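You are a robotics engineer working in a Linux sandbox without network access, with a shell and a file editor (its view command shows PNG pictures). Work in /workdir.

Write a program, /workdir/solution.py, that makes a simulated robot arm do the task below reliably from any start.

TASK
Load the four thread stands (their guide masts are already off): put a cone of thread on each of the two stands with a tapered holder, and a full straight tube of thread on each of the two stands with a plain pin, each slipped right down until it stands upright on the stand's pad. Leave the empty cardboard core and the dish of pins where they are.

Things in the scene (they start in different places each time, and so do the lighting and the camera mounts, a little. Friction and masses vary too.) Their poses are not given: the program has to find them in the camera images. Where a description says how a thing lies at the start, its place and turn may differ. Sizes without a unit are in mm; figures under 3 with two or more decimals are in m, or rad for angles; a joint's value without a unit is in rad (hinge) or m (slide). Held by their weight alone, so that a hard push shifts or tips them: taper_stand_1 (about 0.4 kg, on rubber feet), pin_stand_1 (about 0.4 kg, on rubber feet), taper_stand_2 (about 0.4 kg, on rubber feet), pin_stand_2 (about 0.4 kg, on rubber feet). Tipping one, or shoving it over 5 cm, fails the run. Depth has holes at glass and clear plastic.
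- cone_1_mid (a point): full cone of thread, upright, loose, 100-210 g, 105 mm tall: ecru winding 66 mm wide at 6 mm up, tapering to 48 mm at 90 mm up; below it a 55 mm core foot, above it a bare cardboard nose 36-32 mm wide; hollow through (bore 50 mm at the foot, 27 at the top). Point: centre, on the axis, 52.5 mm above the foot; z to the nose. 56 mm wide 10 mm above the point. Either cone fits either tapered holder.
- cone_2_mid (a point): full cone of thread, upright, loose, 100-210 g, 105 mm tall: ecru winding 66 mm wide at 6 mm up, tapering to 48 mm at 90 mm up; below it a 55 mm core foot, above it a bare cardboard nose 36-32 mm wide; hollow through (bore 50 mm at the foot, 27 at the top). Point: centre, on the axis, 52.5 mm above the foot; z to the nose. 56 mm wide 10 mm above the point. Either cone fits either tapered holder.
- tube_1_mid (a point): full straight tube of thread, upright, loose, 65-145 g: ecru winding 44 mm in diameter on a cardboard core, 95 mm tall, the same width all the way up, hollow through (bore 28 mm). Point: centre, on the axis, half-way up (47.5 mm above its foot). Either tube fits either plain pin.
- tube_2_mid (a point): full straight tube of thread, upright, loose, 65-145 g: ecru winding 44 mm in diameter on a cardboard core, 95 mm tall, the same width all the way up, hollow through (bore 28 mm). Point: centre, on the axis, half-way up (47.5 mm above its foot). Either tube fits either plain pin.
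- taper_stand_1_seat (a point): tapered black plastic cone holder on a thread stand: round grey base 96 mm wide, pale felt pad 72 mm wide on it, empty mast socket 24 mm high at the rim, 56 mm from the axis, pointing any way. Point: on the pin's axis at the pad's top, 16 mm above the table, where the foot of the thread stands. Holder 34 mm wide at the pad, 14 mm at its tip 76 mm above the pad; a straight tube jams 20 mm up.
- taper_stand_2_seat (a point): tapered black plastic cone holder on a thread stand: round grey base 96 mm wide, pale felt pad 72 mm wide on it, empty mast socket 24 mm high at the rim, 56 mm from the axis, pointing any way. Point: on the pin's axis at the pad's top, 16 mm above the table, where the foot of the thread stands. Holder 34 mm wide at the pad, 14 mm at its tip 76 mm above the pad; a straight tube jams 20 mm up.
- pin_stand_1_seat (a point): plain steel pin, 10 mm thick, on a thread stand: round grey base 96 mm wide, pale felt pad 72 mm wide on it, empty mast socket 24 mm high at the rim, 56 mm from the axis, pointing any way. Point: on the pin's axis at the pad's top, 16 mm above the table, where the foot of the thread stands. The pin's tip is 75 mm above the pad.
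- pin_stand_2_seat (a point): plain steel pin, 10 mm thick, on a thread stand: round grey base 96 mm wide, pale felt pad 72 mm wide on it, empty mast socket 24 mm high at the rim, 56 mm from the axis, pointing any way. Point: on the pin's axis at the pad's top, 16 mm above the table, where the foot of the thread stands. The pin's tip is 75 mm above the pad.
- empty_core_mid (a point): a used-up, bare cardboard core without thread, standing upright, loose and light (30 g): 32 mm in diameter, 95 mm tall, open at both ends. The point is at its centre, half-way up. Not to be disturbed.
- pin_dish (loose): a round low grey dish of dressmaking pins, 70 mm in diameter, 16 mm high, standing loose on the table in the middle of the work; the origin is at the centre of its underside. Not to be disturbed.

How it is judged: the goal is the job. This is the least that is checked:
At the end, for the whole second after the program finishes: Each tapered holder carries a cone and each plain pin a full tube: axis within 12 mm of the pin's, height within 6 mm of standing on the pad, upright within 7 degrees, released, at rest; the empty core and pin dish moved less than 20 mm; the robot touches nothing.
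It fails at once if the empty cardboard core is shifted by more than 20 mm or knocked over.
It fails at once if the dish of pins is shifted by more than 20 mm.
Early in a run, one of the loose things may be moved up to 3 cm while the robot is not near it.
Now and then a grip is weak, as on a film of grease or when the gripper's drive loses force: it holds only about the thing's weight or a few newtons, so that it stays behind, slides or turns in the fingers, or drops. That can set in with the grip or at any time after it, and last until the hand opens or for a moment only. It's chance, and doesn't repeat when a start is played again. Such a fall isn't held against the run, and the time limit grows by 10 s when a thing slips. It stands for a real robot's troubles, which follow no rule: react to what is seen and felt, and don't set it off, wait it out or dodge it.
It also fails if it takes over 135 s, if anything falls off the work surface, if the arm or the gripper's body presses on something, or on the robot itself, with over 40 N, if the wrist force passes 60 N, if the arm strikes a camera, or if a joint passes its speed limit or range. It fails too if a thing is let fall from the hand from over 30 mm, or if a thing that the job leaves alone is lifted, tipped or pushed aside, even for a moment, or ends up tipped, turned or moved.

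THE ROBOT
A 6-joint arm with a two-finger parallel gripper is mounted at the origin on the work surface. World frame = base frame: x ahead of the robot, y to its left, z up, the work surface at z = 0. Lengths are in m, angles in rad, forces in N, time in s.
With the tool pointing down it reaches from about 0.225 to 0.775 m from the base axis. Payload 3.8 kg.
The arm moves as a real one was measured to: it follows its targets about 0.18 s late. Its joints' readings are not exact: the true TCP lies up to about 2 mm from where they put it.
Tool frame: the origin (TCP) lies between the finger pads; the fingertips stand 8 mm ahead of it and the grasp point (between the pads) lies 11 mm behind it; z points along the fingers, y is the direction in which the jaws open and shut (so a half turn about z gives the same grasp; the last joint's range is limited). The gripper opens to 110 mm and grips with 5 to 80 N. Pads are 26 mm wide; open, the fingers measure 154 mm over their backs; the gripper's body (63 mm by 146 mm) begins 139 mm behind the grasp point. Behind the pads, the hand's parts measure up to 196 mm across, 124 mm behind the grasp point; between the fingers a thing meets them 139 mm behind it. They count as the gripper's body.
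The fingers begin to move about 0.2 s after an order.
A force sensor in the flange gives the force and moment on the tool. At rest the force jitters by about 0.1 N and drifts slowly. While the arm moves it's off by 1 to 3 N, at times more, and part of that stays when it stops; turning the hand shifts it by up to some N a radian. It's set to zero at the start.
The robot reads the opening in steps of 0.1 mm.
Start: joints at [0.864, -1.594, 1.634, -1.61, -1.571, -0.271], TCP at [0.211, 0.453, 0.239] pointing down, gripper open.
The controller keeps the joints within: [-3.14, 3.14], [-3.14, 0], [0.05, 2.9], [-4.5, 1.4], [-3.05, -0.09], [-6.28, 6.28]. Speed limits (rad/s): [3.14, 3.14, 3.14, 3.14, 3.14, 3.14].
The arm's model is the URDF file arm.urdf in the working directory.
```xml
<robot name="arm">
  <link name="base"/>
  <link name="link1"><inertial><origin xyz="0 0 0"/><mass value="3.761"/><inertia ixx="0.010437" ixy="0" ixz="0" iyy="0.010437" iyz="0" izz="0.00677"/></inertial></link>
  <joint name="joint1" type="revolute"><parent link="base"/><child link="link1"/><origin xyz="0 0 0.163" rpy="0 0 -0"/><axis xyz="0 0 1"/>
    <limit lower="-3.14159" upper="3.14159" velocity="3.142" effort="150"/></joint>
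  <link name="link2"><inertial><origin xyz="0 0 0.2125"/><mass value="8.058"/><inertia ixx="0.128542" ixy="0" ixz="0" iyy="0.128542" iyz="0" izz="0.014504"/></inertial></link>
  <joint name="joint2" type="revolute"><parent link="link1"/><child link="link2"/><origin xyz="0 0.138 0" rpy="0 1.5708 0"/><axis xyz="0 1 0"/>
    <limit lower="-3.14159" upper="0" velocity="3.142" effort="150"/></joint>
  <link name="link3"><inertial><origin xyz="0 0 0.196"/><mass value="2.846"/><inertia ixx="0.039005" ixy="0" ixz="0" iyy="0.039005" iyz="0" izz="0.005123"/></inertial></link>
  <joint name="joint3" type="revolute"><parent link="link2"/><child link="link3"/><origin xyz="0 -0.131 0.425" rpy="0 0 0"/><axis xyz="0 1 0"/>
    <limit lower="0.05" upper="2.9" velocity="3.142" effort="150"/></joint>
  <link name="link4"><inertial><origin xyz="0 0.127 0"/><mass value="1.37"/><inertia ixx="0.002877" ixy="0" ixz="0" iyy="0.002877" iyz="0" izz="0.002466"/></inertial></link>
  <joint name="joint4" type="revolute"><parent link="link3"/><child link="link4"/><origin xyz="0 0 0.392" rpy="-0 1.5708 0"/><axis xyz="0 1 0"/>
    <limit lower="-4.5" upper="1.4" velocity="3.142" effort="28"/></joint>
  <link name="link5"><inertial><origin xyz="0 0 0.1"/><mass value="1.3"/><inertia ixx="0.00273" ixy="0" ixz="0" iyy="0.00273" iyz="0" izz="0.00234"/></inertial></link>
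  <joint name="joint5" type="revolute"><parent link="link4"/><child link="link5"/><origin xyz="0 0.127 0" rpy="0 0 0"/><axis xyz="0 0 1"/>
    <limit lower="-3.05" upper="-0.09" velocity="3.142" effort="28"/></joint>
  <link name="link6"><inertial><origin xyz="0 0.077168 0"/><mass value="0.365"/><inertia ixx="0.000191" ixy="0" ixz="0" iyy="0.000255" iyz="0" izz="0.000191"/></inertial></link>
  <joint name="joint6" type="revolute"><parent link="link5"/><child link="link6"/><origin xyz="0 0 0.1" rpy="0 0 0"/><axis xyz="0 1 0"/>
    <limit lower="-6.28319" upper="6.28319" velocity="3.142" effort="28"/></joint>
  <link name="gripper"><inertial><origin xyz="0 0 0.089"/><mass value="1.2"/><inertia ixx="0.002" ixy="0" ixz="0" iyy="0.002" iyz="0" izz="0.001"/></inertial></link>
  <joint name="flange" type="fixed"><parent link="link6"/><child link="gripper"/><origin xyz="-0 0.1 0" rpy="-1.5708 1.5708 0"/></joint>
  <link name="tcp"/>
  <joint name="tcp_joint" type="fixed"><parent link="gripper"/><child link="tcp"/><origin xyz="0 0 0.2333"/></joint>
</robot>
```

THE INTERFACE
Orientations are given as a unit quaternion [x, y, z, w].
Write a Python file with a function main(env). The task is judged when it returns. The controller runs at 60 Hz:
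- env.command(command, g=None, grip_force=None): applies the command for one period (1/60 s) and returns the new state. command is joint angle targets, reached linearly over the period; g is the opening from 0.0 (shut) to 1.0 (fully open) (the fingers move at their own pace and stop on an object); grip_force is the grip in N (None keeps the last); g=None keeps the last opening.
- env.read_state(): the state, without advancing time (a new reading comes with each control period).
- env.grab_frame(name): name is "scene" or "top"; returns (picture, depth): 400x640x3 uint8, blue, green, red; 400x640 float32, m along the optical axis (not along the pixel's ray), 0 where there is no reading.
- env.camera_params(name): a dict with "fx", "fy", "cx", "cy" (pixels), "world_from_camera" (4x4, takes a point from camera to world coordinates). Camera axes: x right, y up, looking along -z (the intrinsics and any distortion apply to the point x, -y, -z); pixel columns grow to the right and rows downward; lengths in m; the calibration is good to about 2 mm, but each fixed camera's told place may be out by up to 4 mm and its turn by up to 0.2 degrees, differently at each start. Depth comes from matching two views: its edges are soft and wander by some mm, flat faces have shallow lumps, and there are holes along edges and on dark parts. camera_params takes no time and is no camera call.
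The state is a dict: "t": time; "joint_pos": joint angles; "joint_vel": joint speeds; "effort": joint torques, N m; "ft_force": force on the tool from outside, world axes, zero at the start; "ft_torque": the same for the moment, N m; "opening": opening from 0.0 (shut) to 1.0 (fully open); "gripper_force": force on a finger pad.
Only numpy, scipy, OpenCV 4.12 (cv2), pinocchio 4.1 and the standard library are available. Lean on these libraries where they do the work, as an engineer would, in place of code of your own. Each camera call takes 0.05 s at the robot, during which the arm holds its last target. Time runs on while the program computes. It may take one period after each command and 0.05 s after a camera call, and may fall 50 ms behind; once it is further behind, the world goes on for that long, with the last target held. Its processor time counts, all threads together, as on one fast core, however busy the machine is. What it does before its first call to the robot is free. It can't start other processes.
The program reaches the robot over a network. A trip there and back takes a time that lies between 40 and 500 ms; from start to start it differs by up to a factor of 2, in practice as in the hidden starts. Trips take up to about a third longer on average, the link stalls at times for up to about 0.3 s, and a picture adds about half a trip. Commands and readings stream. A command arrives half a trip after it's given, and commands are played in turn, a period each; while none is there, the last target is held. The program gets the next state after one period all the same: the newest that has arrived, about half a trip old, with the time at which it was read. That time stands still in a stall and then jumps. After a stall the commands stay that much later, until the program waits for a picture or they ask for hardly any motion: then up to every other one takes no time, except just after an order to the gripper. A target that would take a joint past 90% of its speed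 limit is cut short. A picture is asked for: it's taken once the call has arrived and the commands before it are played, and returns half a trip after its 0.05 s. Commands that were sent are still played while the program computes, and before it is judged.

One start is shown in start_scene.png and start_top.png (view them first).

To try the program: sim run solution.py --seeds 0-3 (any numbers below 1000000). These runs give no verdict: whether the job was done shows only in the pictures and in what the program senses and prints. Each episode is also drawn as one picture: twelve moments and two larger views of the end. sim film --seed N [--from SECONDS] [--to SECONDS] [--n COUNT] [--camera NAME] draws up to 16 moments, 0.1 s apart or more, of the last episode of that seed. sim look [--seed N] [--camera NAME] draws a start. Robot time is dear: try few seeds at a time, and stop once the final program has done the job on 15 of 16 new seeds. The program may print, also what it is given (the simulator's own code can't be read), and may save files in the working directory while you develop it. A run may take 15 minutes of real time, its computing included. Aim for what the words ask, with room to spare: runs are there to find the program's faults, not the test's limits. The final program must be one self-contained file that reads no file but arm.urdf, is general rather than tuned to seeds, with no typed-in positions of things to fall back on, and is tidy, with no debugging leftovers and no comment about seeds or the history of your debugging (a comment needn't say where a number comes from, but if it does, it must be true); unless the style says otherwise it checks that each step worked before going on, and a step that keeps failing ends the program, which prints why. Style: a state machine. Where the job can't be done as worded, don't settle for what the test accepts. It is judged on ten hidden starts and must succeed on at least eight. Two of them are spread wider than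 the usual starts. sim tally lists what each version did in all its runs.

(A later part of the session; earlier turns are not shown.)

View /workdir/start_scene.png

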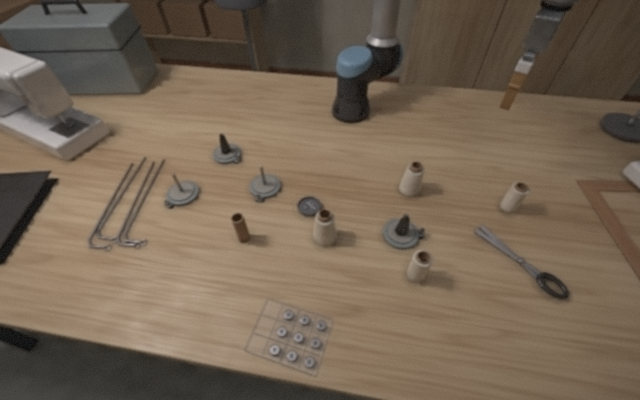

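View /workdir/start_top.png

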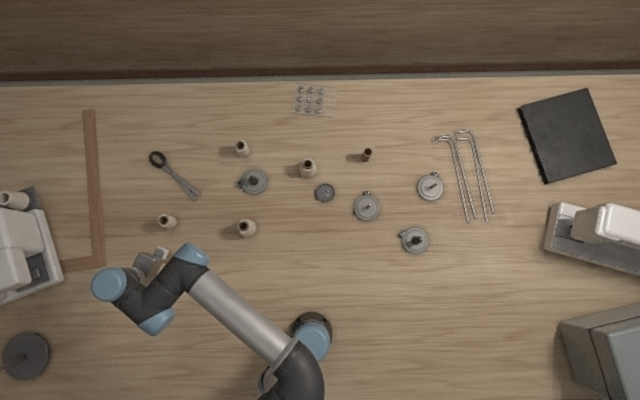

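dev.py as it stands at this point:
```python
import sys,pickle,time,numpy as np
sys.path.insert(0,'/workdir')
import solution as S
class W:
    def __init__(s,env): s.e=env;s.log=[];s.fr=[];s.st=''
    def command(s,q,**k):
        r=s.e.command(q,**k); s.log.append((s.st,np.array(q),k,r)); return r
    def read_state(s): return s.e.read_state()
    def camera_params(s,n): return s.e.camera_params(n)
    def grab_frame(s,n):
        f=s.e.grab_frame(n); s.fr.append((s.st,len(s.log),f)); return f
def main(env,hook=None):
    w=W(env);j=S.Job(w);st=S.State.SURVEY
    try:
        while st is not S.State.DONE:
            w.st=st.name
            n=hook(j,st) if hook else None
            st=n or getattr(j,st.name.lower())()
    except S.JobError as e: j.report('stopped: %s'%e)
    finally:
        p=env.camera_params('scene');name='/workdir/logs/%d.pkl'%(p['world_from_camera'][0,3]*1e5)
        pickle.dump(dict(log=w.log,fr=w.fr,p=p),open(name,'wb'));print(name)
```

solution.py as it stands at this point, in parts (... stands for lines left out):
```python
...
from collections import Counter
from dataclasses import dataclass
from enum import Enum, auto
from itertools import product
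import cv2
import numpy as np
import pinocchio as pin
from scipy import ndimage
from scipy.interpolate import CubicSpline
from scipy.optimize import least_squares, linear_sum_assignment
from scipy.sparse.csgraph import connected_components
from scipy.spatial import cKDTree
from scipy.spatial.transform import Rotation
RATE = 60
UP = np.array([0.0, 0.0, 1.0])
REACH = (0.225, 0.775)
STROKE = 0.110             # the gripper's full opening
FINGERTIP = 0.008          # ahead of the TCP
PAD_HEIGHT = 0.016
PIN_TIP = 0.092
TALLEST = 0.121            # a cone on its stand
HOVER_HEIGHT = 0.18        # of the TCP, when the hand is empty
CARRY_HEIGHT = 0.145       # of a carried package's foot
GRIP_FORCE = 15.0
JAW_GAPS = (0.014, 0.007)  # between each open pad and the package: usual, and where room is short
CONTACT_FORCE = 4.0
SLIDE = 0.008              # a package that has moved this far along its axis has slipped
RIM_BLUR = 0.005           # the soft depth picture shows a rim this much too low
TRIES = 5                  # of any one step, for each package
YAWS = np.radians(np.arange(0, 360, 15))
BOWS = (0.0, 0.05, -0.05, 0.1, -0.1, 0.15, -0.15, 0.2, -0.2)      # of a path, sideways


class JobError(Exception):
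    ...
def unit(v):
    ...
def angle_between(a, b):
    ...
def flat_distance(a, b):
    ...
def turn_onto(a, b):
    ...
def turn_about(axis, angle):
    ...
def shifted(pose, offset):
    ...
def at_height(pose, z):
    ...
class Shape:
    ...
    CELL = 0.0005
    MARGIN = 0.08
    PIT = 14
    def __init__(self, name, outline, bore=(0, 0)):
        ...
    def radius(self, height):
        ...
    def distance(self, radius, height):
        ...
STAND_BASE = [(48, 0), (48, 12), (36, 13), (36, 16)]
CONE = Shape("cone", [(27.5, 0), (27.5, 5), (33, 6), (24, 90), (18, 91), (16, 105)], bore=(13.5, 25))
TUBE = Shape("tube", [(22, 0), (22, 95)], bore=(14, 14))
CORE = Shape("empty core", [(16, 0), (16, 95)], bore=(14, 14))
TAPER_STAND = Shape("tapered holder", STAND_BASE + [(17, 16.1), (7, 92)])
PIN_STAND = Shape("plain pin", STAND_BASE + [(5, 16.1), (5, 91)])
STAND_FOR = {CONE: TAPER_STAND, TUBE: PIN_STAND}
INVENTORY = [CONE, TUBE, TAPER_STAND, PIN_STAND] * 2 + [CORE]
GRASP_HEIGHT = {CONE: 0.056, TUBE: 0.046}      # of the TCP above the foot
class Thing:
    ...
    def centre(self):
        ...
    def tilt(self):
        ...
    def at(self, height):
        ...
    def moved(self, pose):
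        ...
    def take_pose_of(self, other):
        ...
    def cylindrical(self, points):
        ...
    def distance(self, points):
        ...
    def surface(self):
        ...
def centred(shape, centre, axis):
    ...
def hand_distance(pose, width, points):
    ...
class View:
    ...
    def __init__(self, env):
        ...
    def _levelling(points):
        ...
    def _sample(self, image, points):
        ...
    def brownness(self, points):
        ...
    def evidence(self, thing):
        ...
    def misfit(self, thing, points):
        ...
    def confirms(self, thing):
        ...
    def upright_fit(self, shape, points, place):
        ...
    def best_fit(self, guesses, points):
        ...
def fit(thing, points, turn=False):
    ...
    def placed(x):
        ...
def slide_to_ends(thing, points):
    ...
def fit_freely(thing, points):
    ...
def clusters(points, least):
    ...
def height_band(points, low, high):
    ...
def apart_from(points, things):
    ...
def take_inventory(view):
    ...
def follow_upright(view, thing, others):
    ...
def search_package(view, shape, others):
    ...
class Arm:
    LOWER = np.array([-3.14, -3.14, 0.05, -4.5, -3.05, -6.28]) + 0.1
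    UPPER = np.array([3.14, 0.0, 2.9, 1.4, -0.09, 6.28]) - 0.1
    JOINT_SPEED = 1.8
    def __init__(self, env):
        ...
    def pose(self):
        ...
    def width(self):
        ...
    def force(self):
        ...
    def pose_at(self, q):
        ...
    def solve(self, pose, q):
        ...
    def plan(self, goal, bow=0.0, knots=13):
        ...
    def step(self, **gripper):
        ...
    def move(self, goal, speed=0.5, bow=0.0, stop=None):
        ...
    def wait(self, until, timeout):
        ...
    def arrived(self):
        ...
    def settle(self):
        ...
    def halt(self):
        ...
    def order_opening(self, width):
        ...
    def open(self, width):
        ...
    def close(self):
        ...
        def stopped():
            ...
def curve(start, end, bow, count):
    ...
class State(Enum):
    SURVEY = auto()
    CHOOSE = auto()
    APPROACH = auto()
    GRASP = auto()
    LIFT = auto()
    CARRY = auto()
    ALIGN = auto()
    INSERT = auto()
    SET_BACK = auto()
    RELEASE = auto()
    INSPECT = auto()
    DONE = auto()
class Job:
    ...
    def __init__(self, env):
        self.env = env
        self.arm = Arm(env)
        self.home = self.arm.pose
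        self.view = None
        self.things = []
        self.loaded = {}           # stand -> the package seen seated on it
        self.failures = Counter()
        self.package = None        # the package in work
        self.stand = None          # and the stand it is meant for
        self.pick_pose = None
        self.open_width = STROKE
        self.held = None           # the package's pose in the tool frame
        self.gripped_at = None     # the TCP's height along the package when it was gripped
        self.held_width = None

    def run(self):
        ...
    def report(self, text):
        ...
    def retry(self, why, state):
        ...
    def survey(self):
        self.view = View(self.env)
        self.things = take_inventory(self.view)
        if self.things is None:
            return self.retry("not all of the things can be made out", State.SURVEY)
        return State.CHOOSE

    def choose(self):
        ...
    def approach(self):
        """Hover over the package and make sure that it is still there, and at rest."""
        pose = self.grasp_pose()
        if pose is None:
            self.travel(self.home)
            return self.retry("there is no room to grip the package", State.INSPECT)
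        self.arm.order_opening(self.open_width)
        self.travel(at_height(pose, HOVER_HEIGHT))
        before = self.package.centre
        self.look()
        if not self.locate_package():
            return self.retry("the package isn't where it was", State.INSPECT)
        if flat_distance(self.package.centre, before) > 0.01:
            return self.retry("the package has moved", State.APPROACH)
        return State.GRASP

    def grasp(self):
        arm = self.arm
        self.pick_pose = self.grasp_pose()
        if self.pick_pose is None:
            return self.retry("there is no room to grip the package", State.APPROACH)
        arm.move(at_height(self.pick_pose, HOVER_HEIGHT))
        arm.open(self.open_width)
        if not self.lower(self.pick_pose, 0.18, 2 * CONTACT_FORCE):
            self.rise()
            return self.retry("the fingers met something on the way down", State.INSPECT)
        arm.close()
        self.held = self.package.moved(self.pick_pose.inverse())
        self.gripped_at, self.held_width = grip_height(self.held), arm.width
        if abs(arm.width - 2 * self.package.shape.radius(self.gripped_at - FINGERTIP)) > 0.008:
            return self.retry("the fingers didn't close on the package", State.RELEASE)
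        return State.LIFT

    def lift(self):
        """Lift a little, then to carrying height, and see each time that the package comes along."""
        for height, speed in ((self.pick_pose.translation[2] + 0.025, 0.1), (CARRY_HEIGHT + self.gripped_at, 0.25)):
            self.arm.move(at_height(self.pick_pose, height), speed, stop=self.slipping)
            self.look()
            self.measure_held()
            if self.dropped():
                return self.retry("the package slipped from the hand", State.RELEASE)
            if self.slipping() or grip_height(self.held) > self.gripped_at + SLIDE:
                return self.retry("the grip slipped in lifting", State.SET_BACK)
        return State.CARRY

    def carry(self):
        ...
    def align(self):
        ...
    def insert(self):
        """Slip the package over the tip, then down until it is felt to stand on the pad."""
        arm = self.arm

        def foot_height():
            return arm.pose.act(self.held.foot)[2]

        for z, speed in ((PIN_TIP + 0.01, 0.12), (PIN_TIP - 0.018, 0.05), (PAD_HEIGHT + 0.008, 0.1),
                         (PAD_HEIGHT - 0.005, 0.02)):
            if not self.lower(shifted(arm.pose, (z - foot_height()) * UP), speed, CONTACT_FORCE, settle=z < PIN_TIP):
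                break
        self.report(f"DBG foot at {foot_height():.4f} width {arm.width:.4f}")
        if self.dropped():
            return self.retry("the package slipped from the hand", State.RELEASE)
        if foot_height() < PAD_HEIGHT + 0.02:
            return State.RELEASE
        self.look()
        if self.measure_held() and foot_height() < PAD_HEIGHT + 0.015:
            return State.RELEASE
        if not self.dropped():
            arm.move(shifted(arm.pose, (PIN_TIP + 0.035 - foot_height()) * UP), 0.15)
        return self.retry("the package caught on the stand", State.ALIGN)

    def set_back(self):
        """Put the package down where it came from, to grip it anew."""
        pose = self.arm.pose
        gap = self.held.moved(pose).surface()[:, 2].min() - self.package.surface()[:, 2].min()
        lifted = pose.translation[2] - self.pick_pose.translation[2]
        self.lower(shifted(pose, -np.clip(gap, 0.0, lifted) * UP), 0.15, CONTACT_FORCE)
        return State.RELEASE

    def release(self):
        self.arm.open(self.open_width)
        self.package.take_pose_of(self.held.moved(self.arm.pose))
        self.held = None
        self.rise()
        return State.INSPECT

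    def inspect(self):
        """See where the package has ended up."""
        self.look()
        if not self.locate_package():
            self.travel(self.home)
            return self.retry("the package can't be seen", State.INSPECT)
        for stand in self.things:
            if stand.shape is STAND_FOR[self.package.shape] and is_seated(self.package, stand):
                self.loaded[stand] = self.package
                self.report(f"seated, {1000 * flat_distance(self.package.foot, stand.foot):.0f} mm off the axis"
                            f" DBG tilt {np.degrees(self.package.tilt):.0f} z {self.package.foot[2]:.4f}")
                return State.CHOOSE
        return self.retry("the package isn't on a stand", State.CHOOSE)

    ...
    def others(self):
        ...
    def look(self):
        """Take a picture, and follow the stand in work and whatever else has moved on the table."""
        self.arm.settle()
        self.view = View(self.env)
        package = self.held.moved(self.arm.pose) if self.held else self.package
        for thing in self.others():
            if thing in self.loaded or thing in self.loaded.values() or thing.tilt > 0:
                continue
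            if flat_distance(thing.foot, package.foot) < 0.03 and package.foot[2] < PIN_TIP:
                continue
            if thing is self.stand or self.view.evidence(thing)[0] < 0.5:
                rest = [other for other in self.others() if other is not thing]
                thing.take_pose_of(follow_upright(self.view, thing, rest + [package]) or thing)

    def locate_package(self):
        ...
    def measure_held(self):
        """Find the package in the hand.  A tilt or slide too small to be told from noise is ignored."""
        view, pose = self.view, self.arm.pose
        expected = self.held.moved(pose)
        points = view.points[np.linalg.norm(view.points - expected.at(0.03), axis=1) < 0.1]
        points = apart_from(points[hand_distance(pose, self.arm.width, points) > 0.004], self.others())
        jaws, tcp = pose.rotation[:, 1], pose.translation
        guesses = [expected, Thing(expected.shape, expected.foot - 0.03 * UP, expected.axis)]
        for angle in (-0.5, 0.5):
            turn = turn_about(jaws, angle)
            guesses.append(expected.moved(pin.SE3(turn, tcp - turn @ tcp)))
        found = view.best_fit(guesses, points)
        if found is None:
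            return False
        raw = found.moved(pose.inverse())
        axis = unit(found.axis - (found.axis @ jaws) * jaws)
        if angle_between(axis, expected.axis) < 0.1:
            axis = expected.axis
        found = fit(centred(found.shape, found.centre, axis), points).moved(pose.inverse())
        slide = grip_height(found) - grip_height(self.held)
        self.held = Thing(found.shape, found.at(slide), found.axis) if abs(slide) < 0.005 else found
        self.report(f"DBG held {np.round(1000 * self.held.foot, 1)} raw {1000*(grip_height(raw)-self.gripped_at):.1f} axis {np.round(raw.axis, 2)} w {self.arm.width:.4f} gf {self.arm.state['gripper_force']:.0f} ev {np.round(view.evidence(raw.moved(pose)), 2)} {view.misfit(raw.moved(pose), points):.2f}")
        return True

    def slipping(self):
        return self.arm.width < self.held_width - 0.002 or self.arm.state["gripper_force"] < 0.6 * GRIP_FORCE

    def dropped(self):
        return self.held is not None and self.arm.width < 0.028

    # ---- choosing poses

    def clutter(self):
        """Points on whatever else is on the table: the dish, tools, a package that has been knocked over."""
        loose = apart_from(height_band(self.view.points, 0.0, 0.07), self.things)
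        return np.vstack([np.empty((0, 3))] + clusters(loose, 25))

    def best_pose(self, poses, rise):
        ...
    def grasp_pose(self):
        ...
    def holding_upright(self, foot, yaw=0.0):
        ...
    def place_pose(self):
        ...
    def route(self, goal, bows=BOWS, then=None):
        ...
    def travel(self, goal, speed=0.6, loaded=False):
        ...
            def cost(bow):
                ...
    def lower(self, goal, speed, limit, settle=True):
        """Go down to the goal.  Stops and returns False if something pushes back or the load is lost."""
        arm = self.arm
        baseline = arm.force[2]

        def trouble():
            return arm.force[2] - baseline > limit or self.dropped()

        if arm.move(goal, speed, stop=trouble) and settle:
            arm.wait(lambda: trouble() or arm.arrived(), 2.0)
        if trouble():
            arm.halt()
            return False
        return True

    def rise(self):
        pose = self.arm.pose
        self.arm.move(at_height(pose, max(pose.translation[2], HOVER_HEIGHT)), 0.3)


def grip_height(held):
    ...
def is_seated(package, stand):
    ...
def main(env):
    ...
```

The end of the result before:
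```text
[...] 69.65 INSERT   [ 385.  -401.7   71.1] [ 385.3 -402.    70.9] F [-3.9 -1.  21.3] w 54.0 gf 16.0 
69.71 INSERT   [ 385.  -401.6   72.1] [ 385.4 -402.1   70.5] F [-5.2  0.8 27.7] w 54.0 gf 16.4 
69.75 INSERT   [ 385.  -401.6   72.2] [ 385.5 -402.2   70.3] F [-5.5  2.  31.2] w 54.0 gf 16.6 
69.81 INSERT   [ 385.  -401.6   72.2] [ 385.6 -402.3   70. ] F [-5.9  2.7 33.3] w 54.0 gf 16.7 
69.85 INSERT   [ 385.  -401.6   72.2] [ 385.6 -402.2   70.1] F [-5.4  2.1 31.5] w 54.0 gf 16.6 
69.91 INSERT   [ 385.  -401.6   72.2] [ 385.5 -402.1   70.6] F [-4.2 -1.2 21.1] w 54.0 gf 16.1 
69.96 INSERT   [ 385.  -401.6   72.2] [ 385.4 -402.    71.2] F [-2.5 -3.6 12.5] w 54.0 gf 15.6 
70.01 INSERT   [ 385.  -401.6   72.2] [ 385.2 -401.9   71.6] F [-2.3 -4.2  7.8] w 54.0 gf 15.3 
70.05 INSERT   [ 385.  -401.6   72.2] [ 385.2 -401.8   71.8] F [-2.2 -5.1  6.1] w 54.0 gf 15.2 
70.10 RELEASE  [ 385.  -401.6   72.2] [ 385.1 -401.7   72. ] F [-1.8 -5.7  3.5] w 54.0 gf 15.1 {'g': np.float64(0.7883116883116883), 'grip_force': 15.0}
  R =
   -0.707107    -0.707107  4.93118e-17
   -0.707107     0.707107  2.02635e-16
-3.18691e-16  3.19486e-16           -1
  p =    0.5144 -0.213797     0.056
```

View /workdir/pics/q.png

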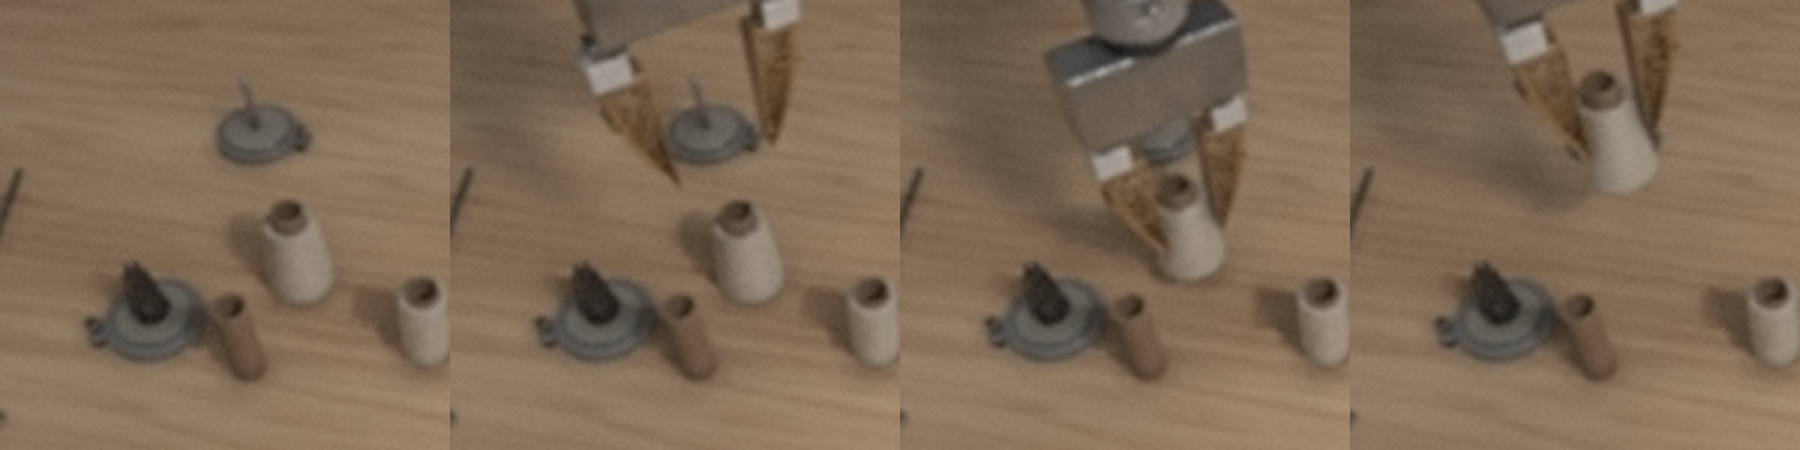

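```bash
cd /workdir; cat > ed.py <<'E'
s=open('solution.py').read()
def rep(a,b):
    global s
    assert s.count(a)==1,a
    s=s.replace(a,b)
def between(a,b,new):
    global s
    i=s.index(a);j=s.index(b,i);s=s[:i]+new+s[j:]
def save(): open('solution.py','w').write(s)
E
python3 - <<'E'
from ed import *
rep("JAW_GAPS = (0.014, 0.007)  # between each open pad and the package: usual, and where room is short","JAW_GAPS = (0.018, 0.012, 0.007)       # between each open pad and the package, as room allows")
rep("# a package that has moved this far along its axis has slipped","# a package this far from its place between the pads has slipped")
rep("        self.gripped_at = None     # the TCP's height along the package when it was gripped\n        self.held_width = None\n","        self.held_width = None     # the opening when that pose was last measured\n")
rep('''        self.travel(at_height(pose, HOVER_HEIGHT))
        before = self.package.centre
''','''        self.travel(at_height(pose, max(HOVER_HEIGHT, self.close_height())))
        self.arm.move(at_height(pose, self.close_height()))
        before = self.package.centre
''')
rep('''        """Hover over the package and make sure that it is still there, and at rest."""
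''','''        """Come close over the package and make sure that it is still there, and at rest."""
        self.rise()
''')
rep('''        arm.move(at_height(self.pick_pose, HOVER_HEIGHT))
        arm.open(self.open_width)
        if not self.lower(self.pick_pose, 0.18, 2 * CONTACT_FORCE):''','''        arm.move(at_height(self.pick_pose, self.close_height()))
        arm.open(self.open_width)
        if not self.lower(self.pick_pose, 0.13, 2 * CONTACT_FORCE):''')
rep('''        self.gripped_at, self.held_width = grip_height(self.held), arm.width
        if abs(arm.width - 2 * self.package.shape.radius(self.gripped_at - FINGERTIP)) > 0.008:''','''        self.held_width = arm.width
        if abs(arm.width - 2 * self.package.shape.radius(grip_height(self.held) - FINGERTIP)) > 0.008:''')
between("        for height, speed in ((self.pick","    def carry",'''        along = grip_height(self.held)
        gripped = self.held.at(along)
        for height, speed in ((self.pick_pose.translation[2] + 0.025, 0.1), (CARRY_HEIGHT + along, 0.25)):
            self.arm.move(at_height(self.pick_pose, height), speed, stop=lambda: self.sliding() or self.weak())
            self.look()
            felt = self.sliding() or self.weak()
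            self.measure_held()
            if self.dropped():
                return self.retry("the package slipped from the hand", State.RELEASE)
            shift = self.held.at(along) - gripped
            if felt or np.hypot(shift[0], shift[2]) > SLIDE:
                return self.retry("the grip doesn't hold properly", State.SET_BACK)
        return State.CARRY

''')
between("        for z, speed in ((PIN_TIP + 0.01","    def release",'''        for z, speed in ((PIN_TIP + 0.01, 0.12), (PIN_TIP - 0.018, 0.05), (PAD_HEIGHT + 0.007, 0.1),
                         (PAD_HEIGHT - 0.003, 0.018)):
            goal = shifted(arm.pose, (z - foot_height()) * UP)
            if z < foot_height() and not self.lower(goal, speed, CONTACT_FORCE, settle=z < PIN_TIP):
                break
        self.report(f"DBG foot at {foot_height():.4f} width {arm.width:.4f}")
        if foot_height() < PAD_HEIGHT + 0.01:
            return State.RELEASE
        self.look()
        slid = self.sliding()
        seen = self.measure_held()
        if self.dropped():
            return self.retry("the package slipped from the hand", State.RELEASE)
        if seen and foot_height() < PAD_HEIGHT + 0.01:
            return State.RELEASE
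        if seen and slid and foot_height() < PIN_TIP - 0.01:
            return self.retry("the package slid in the fingers", State.INSERT)
        arm.move(shifted(arm.pose, (PIN_TIP + 0.035 - foot_height()) * UP), 0.15)
        return self.retry("the package didn't go down on the stand", State.ALIGN)

    def set_back(self):
        """Put the package down where it came from, to grip it anew."""
        pose = self.arm.pose
        gap = self.held.moved(pose).surface()[:, 2].min() - self.package.surface()[:, 2].min()
        lifted = pose.translation[2] - self.pick_pose.translation[2]
        goal = shifted(pose, -max(min(gap, lifted), 0.0) * UP)
        self.lower(goal, 0.15, 2 * CONTACT_FORCE)
        if self.dropped() or self.arm.pose.translation[2] < goal.translation[2] + 0.01:
            return State.RELEASE
        self.look()
        self.measure_held()
        return self.retry("the package isn't down yet", State.SET_BACK)

''')
rep('''        self.view = View(self.env)
        package = self.held''','''        self.view = view = View(self.env)
        margin = 0.004 if self.held else 0.01
        view.points = view.points[hand_distance(self.arm.pose, self.arm.width, view.points) > margin]
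        package = self.held''')
rep('''self.view.evidence(thing)[0] < 0.5:''','''view.evidence(thing)[0] < 0.5:''')
rep('''follow_upright(self.view, thing, rest''','''follow_upright(view, thing, rest''')
rep('''        points = apart_from(points[hand_distance(pose, self.arm.width, points) > 0.004], self.others())
''','''        points = apart_from(points, self.others())
''')
rep('''        found = view.best_fit(guesses, points)
        if found is None:
            return False
''','''        found = view.best_fit(guesses, points)
        self.held_width = self.arm.width
        if found is None:
            return False
''')
rep("{1000*(grip_height(raw)-self.gripped_at):.1f}","{1000*(grip_height(raw)):.1f}")
between("    def slipping(self)","    def dropped",'''    def sliding(self):
        """The fingers follow a cone that slides, and any package that leaves them."""
        return self.held is not None and self.arm.width < self.held_width - 0.001

    def weak(self):
        return self.arm.state["gripper_force"] < 0.6 * GRIP_FORCE

''')
rep("Stops and returns False if something pushes back or the load is lost.","Stops and returns False if something pushes back or the load slides.")
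rep("baseline > limit or self.dropped()","baseline > limit or self.sliding()")
rep('''    def clutter(self):''','''    def close_height(self):
        """The TCP's height with the fingers just above the package and its neighbours."""
        return max(TALLEST, self.package.surface()[:, 2].max() + 0.01) + FINGERTIP + 0.004

    def clutter(self):''')
rep('''        pose = self.arm.pose
        self.arm.move(at_height(pose, max(pose.translation[2], HOVER_HEIGHT)), 0.3)''','''        pose = self.arm.pose
        if pose.translation[2] < HOVER_HEIGHT - 0.001:
            self.arm.move(at_height(pose, HOVER_HEIGHT), 0.3)''')
rep('''        if not self.locate_package():
            self.travel(self.home)''','''        if not self.locate_package():
            self.rise()
            self.travel(self.home)''')
save()
E
cat > drop.py <<'E'
import sys,numpy as np
sys.path.insert(0,'/workdir')
import dev,solution as S
def main(env):
    rng=np.random.default_rng(int(env.camera_params('scene')['world_from_camera'][0,3]*1e5));done=set()
    def hook(j,st):
        if st is S.State.CARRY and j.package.shape not in done:
            done.add(j.package.shape);a=j.arm;n=[0];k=int(rng.uniform(20,55));orig=a.step;w=a.width
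            def step(**g):
                n[0]+=1
                if n[0]==k: g=dict(g=(w+.012)/.11);print('   DROP')
                if n[0]==k+20: g=dict(g=0.);a.step=orig
                orig(**g)
            a.step=step
    dev.main(env,hook)
E
sim run drop.py --seeds 6-9 | grep -v "DBG foot"
```

```text
seed 6: stopped at 108.42 s: the program stopped with an error, or used up its computing time (108.42 s, 0.37 s of it while the program computed)
  peaks (forces smoothed over 0.04 s; joint_speed as a share of its limit): {'wrist_N': 24.83, 'joint_speed': 0.55}
  printed:
    Traceback (most recent call last):
      File "/workdir/drop.py", line 15, in main
        dev.main(env,hook)
        ~~~~~~~~^^^^^^^^^^
      File "/workdir/dev.py", line 22, in main
        pickle.dump(dict(log=w.log,fr=w.fr,p=p),open(name,'wb'));print(name)
        ~~~~~~~~~~~^^^^^^^^^^^^^^^^^^^^^^^^^^^^^^^^^^^^^^^^^^^^^
    OSError: [Errno 27] File too large
       0.0 s  cone at [0.467 0.436 0.052] goes to the tapered holder at [0.493 0.197]
       6.1 s  DBG held [ 0.4 -2.3 56. ] raw 57.1 axis [ 0.   -0.04 -1.  ] w 0.0549 gf 15 ev [0.93 0.02] 1.73
       7.5 s  DBG held [-1.3 -2.5 56. ] raw 54.5 axis [ 0.03 -0.03 -1.  ] w 0.0549 gf 15 ev [0.91 0.01] 1.13
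       DROP
       9.6 s  the package slipped from the hand
      10.5 s  the package isn't on a stand
      10.5 s  cone at [0.441 0.273 0.052] goes to the tapered holder at [0.493 0.198]
      15.9 s  DBG held [-0.3 -2.8 56. ] raw 55.0 axis [ 0.01 -0.06 -1.  ] w 0.0543 gf 15 ev [0.94 0.03] 1.75
      17.3 s  DBG held [ 0.2 -1.8 56. ] raw 55.9 axis [-0.02 -0.   -1.  ] w 0.0543 gf 15 ev [0.86 0.06] 1.45
      18.6 s  DBG held [-1.1 -1.5 56. ] raw 55.2 axis [ 0.   -0.03 -1.  ] w 0.0543 gf 15 ev [0.87 0.02] 1.24
      25.3 s  seated, 2 mm off the axis DBG tilt 1 z 0.0172
      25.3 s  cone at [ 0.668 -0.237  0.052] goes to the tapered holder at [ 0.646 -0.001]
      31.8 s  DBG held [ 0.9  1.6 56. ] raw 56.9 axis [-0.   -0.02 -1.  ] w 0.0544 gf 15 ev [0.92 0.  ] 1.59
      33.2 s  DBG held [ 0.5  1.6 56. ] raw 55.7 axis [-0.02 -0.01 -1.  ] w 0.0544 gf 15 ev [0.87 0.04] 1.20
      35.6 s  DBG held [-0.4  0.4 56. ] raw 56.1 axis [-0.01 -0.   -1.  ] w 0.0544 gf 15 ev [0.89 0.06] 1.32
      42.5 s  seated, 2 mm off the axis DBG tilt 1 z 0.0138
      42.5 s  tube at [ 0.544 -0.012  0.048] goes to the plain pin at [ 0.342 -0.25 ]
      47.8 s  DBG held [-1.6 -1.7 46. ] raw 44.8 axis [-0.01  0.   -1.  ] w 0.0426 gf 15 ev [0.93 0.02] 1.68
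      49.5 s  DBG held [-0.3 -0.6 46. ] raw 45.0 axis [-0.01 -0.04 -1.  ] w 0.0426 gf 15 ev [0.84 0.05] 1.47
       DROP
      51.9 s  the package slipped from the hand
      52.7 s  the package isn't on a stand
      52.7 s  tube at [ 0.551 -0.096  0.022] goes to the plain pin at [ 0.341 -0.246]
      58.9 s  DBG held [44.7 -1.2 30.5] raw 53.8 axis [-0.9   0.01 -0.44] w 0.0431 gf 15 ev [0.62 0.06] 2.50
      58.9 s  the grip doesn't hold properly
      61.8 s  the package isn't on a stand
      61.8 s  tube at [ 0.551 -0.095  0.021] goes to the plain pin at [ 0.343 -0.249]
      66.9 s  DBG held [38.6 -1.2 25. ] raw 50.2 axis [-0.85 -0.05 -0.52] w 0.0432 gf 15 ev [0.58 0.06] 2.15
      68.7 s  DBG held [46.3 -0.6 27.6] raw 53.9 axis [-0.84 -0.05 -0.54] w 0.0432 gf 15 ev [0.56 0.08] 1.61
      68.7 s  the grip doesn't hold properly
      73.2 s  the package isn't on a stand
      73.2 s  tube at [ 0.552 -0.094  0.021] goes to the plain pin at [ 0.342 -0.248]
      78.3 s  DBG held [38.4 -2.2 25.3] raw 49.6 axis [-0.88 -0.06 -0.48] w 0.0432 gf 15 ev [0.58 0.05] 2.35
      80.0 s  DBG held [44.9 -1.4 28.5] raw 53.0 axis [-0.83 -0.09 -0.55] w 0.0432 gf 15 ev [0.54 0.06] 1.59
      82.4 s  DBG held [36.5 -4.  21.5] raw 42.6 axis [-0.84  0.05 -0.54] w 0.0432 gf 15 ev [0.79 0.04] 1.75
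      89.0 s  seated, 4 mm off the axis DBG tilt 3 z 0.0156
      89.0 s  tube at [0.468 0.062 0.048] goes to the plain pin at [ 0.464 -0.331]
      96.4 s  DBG held [-0.4 -3.  46. ] raw 43.5 axis [-0.05 -0.1  -0.99] w 0.0427 gf 15 ev [0.91 0.03] 2.23
      97.9 s  DBG held [-0.8  1.3 46. ] raw 44.3 axis [ 0.01  0.   -1.  ] w 0.0427 gf 15 ev [0.86 0.04] 1.44
     101.4 s  DBG held [ 0.3 -3.  46. ] raw 44.2 axis [-0.02 -0.04 -1.  ] w 0.0427 gf 15 ev [0.8  0.06] 1.52
     108.2 s  seated, 2 mm off the axis DBG tilt 2 z 0.0160
     108.2 s  all four stands are loaded
seed 7: ran (47.75 s, 0.35 s of it while the program computed)
  peaks (forces smoothed over 0.04 s; joint_speed as a share of its limit): {'wrist_N': 3.5, 'joint_speed': 0.48}
  printed:
       0.0 s  tube at [ 0.522 -0.283  0.048] goes to the plain pin at [ 0.583 -0.378]
       7.2 s  DBG held [ 0.8  1.8 46. ] raw 45.2 axis [-0.05  0.05 -1.  ] w 0.0432 gf 15 ev [0.85 0.09] 2.06
       8.7 s  DBG held [-0.9  3.6 46. ] raw 44.3 axis [ 0.02  0.03 -1.  ] w 0.0432 gf 15 ev [0.87 0.04] 1.35
       DROP
      10.1 s  the package slipped from the hand
      11.0 s  the package isn't on a stand
      11.0 s  tube at [ 0.635 -0.228  0.022] goes to the plain pin at [ 0.582 -0.378]
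      19.3 s  DBG held [-51.2   2.5  33.4] raw 61.2 axis [ 0.85 -0.13 -0.5 ] w 0.0434 gf 15 ev [0.51 0.16] 2.60
      19.3 s  the grip doesn't hold properly
      22.1 s  the package isn't on a stand
      22.1 s  tube at [ 0.629 -0.23   0.021] goes to the plain pin at [ 0.583 -0.378]
      27.1 s  DBG held [-49.7   2.1  32.2] raw 59.3 axis [ 0.83 -0.16 -0.53] w 0.0436 gf 15 ev [0.48 0.17] 3.01
      27.1 s  the grip doesn't hold properly
      30.0 s  the package isn't on a stand
      30.0 s  tube at [ 0.627 -0.231  0.021] goes to the plain pin at [ 0.583 -0.379]
      35.0 s  DBG held [-52.1   2.7  33.2] raw 62.0 axis [ 0.85 -0.13 -0.52] w 0.0435 gf 15 ev [0.49 0.19] 2.96
      35.0 s  the grip doesn't hold properly
      37.8 s  the package isn't on a stand
      37.8 s  tube at [ 0.625 -0.231  0.02 ] goes to the plain pin at [ 0.583 -0.378]
      43.1 s  DBG held [-37.9   2.6  41.4] raw 56.2 axis [ 0.72 -0.06 -0.7 ] w 0.0434 gf 15 ev [0.58 0.1 ] 2.40
      43.1 s  the grip doesn't hold properly
      46.1 s  stopped: the package isn't on a stand, 5 times
    /workdir/logs/104907.pkl
seed 8: ran (16.74 s, 0.38 s of it while the program computed)
  peaks (forces smoothed over 0.04 s; joint_speed as a share of its limit): {'wrist_N': 2.24, 'joint_speed': 0.41}
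  printed:
       0.0 s  cone at [ 0.659 -0.077  0.052] goes to the tapered holder at [ 0.636 -0.321]
       6.6 s  DBG held [-0. -3. 56.] raw 58.1 axis [ 0.01 -0.   -1.  ] w 0.0552 gf 15 ev [0.92 0.02] 1.75
       7.9 s  DBG held [ 0.6 -4.  56. ] raw 55.1 axis [-0.01 -0.01 -1.  ] w 0.0552 gf 15 ev [0.93 0.01] 1.11
       DROP
      10.0 s  the package slipped from the hand
      10.7 s  the package isn't on a stand
      10.7 s  cone at [ 0.503 -0.192  0.028] goes to the tapered holder at [ 0.654 -0.315]
      13.8 s  there is no room to grip the package
      14.2 s  the package isn't on a stand
      14.2 s  cone at [ 0.505 -0.192  0.027] goes to the tapered holder at [ 0.654 -0.315]
      14.5 s  there is no room to grip the package
      14.5 s  the package isn't on a stand
      14.5 s  cone at [ 0.502 -0.191  0.027] goes to the tapered holder at [ 0.654 -0.315]
      14.9 s  there is no room to grip the package
      14.9 s  the package isn't on a stand
      14.9 s  cone at [ 0.502 -0.192  0.028] goes to the tapered holder at [ 0.654 -0.316]
      15.3 s  there is no room to grip the package
      15.3 s  stopped: the package isn't on a stand, 5 times
    /workdir/logs/108705.pkl
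seed 9: stopped at 112.22 s: the program stopped with an error, or used up its computing time (112.22 s, 0.42 s of it while the program computed)
  peaks (forces smoothed over 0.04 s; joint_speed as a share of its limit): {'wrist_N': 18.42, 'joint_speed': 0.5}
  printed:
    Traceback (most recent call last):
      File "/workdir/drop.py", line 15, in main
        dev.main(env,hook)
        ~~~~~~~~^^^^^^^^^^
      File "/workdir/dev.py", line 22, in main
        pickle.dump(dict(log=w.log,fr=w.fr,p=p),open(name,'wb'));print(name)
        ~~~~~~~~~~~^^^^^^^^^^^^^^^^^^^^^^^^^^^^^^^^^^^^^^^^^^^^^
    OSError: [Errno 27] File too large
       0.0 s  tube at [ 0.459 -0.098  0.048] goes to the plain pin at [ 0.387 -0.23 ]
       6.6 s  DBG held [ 0.8  0.2 46. ] raw 46.1 axis [ 0.05 -0.04 -1.  ] w 0.0435 gf 15 ev [0.82 0.07] 2.81
       8.1 s  DBG held [ 0.5  2.1 46. ] raw 46.4 axis [ 0.01 -0.02 -1.  ] w 0.0435 gf 15 ev [0.83 0.03] 1.33
       DROP
       9.5 s  the package slipped from the hand
      10.3 s  the package isn't on a stand
      10.3 s  tube at [ 0.436 -0.142  0.02 ] goes to the plain pin at [ 0.391 -0.229]
      16.1 s  DBG held [-37.5   2.6  26.8] raw 50.1 axis [ 0.83 -0.16 -0.54] w 0.0436 gf 15 ev [0.58 0.06] 2.51
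      17.8 s  DBG held [-45.    0.7  31.7] raw 54.5 axis [ 0.84 -0.19 -0.5 ] w 0.0436 gf 15 ev [0.56 0.08] 1.99
      17.8 s  the grip doesn't hold properly
      22.2 s  the package isn't on a stand
      22.2 s  tube at [ 0.433 -0.14   0.021] goes to the plain pin at [ 0.389 -0.228]
      27.4 s  DBG held [-44.3   2.9  29.7] raw 53.4 axis [ 0.85 -0.15 -0.51] w 0.0442 gf 14 ev [0.62 0.06] 2.16
      28.6 s  DBG held [-43.4   1.   31. ] raw 52.8 axis [ 0.85 -0.12 -0.51] w 0.0424 gf 15 ev [0.6 0.1] 2.26
      28.6 s  the grip doesn't hold properly
      32.1 s  the package isn't on a stand
      32.1 s  tube at [ 0.432 -0.14   0.021] goes to the plain pin at [ 0.391 -0.228]
      37.4 s  DBG held [-38.    3.   26.1] raw 50.4 axis [ 0.82 -0.21 -0.54] w 0.0428 gf 15 ev [0.68 0.04] 2.27
      39.0 s  DBG held [-44.2   1.9  29.4] raw 53.0 axis [ 0.85 -0.13 -0.5 ] w 0.0428 gf 15 ev [0.63 0.07] 2.01
      44.2 s  DBG held [-35.7  -3.3  21.8] raw 41.7 axis [ 0.84 -0.07 -0.54] w 0.0428 gf 15 ev [0.86 0.02] 1.46
      51.1 s  seated, 1 mm off the axis DBG tilt 3 z 0.0170
      51.1 s  cone at [0.534 0.111 0.052] goes to the tapered holder at [ 0.672 -0.065]
      58.7 s  DBG held [ 1. -3. 56.] raw 58.8 axis [-0.03 -0.04 -1.  ] w 0.0540 gf 15 ev [0.91 0.05] 1.69
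      60.2 s  DBG held [ 0.5 -3.6 56. ] raw 57.4 axis [-0.02 -0.   -1.  ] w 0.0540 gf 15 ev [0.89 0.02] 1.07
       DROP
      62.5 s  the package slipped from the hand
      63.3 s  the package isn't on a stand
      63.3 s  cone at [0.702 0.054 0.052] goes to the tapered holder at [ 0.671 -0.066]
      68.7 s  DBG held [ 0.5 -3.8 56. ] raw 58.5 axis [-0.   -0.02 -1.  ] w 0.0543 gf 15 ev [0.93 0.03] 1.60
      70.2 s  DBG held [ 0.5 -3.4 56. ] raw 57.3 axis [-0.01  0.01 -1.  ] w 0.0543 gf 15 ev [0.89 0.05] 1.19
      71.6 s  DBG held [ 0.6 -2.7 56. ] raw 57.7 axis [ 0.   -0.01 -1.  ] w 0.0543 gf 15 ev [0.91 0.04] 1.37
      78.2 s  seated, 1 mm off the axis DBG tilt 1 z 0.0152
      78.2 s  tube at [0.323 0.354 0.048] goes to the plain pin at [0.558 0.363]
      84.5 s  DBG held [ 1.3 -4.5 46. ] raw 45.8 axis [ 0.02  0.02 -1.  ] w 0.0426 gf 15 ev [0.9  0.05] 1.90
      85.9 s  DBG held [ 0.7 -3.  46. ] raw 45.8 axis [-0.03 -0.04 -1.  ] w 0.0426 gf 15 ev [0.84 0.08] 1.77
      88.2 s  DBG held [-0.1 -4.4 46. ] raw 46.3 axis [ 0.03 -0.03 -1.  ] w 0.0426 gf 15 ev [0.82 0.07] 1.64
      94.8 s  seated, 3 mm off the axis DBG tilt 2 z 0.0161
      94.8 s  cone at [0.66  0.189 0.052] goes to the tapered holder at [ 0.602 -0.344]
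     100.1 s  DBG held [ 0.5 -2.5 56. ] raw 58.8 axis [ 0.03  0.01 -1.  ] w 0.0540 gf 15 ev [0.93 0.03] 1.55
     101.6 s  DBG held [ 0.4 -3.4 56. ] raw 57.6 axis [-0.01  0.01 -1.  ] w 0.0540 gf 15 ev [0.93 0.01] 1.14
     105.1 s  DBG held [ 0.9 -2.7 56. ] raw 56.5 axis [ 0.02 -0.02 -1.  ] w 0.0540 gf 15 ev [0.93 0.02] 1.47
     112.0 s  seated, 1 mm off the axis DBG tilt 1 z 0.0152
     112.0 s  all four stands are loaded
seed 6 drawn, picture: /workdir/pics/film_24_6.png
seed 7 drawn, picture: /workdir/pics/film_24_7.png
seed 8 drawn, picture: /workdir/pics/film_24_8.png
seed 9 drawn, picture: /workdir/pics/film_24_9.png
4 run
```

View /workdir/pics/film_24_8.png

View /workdir/pics/film_24_9.png

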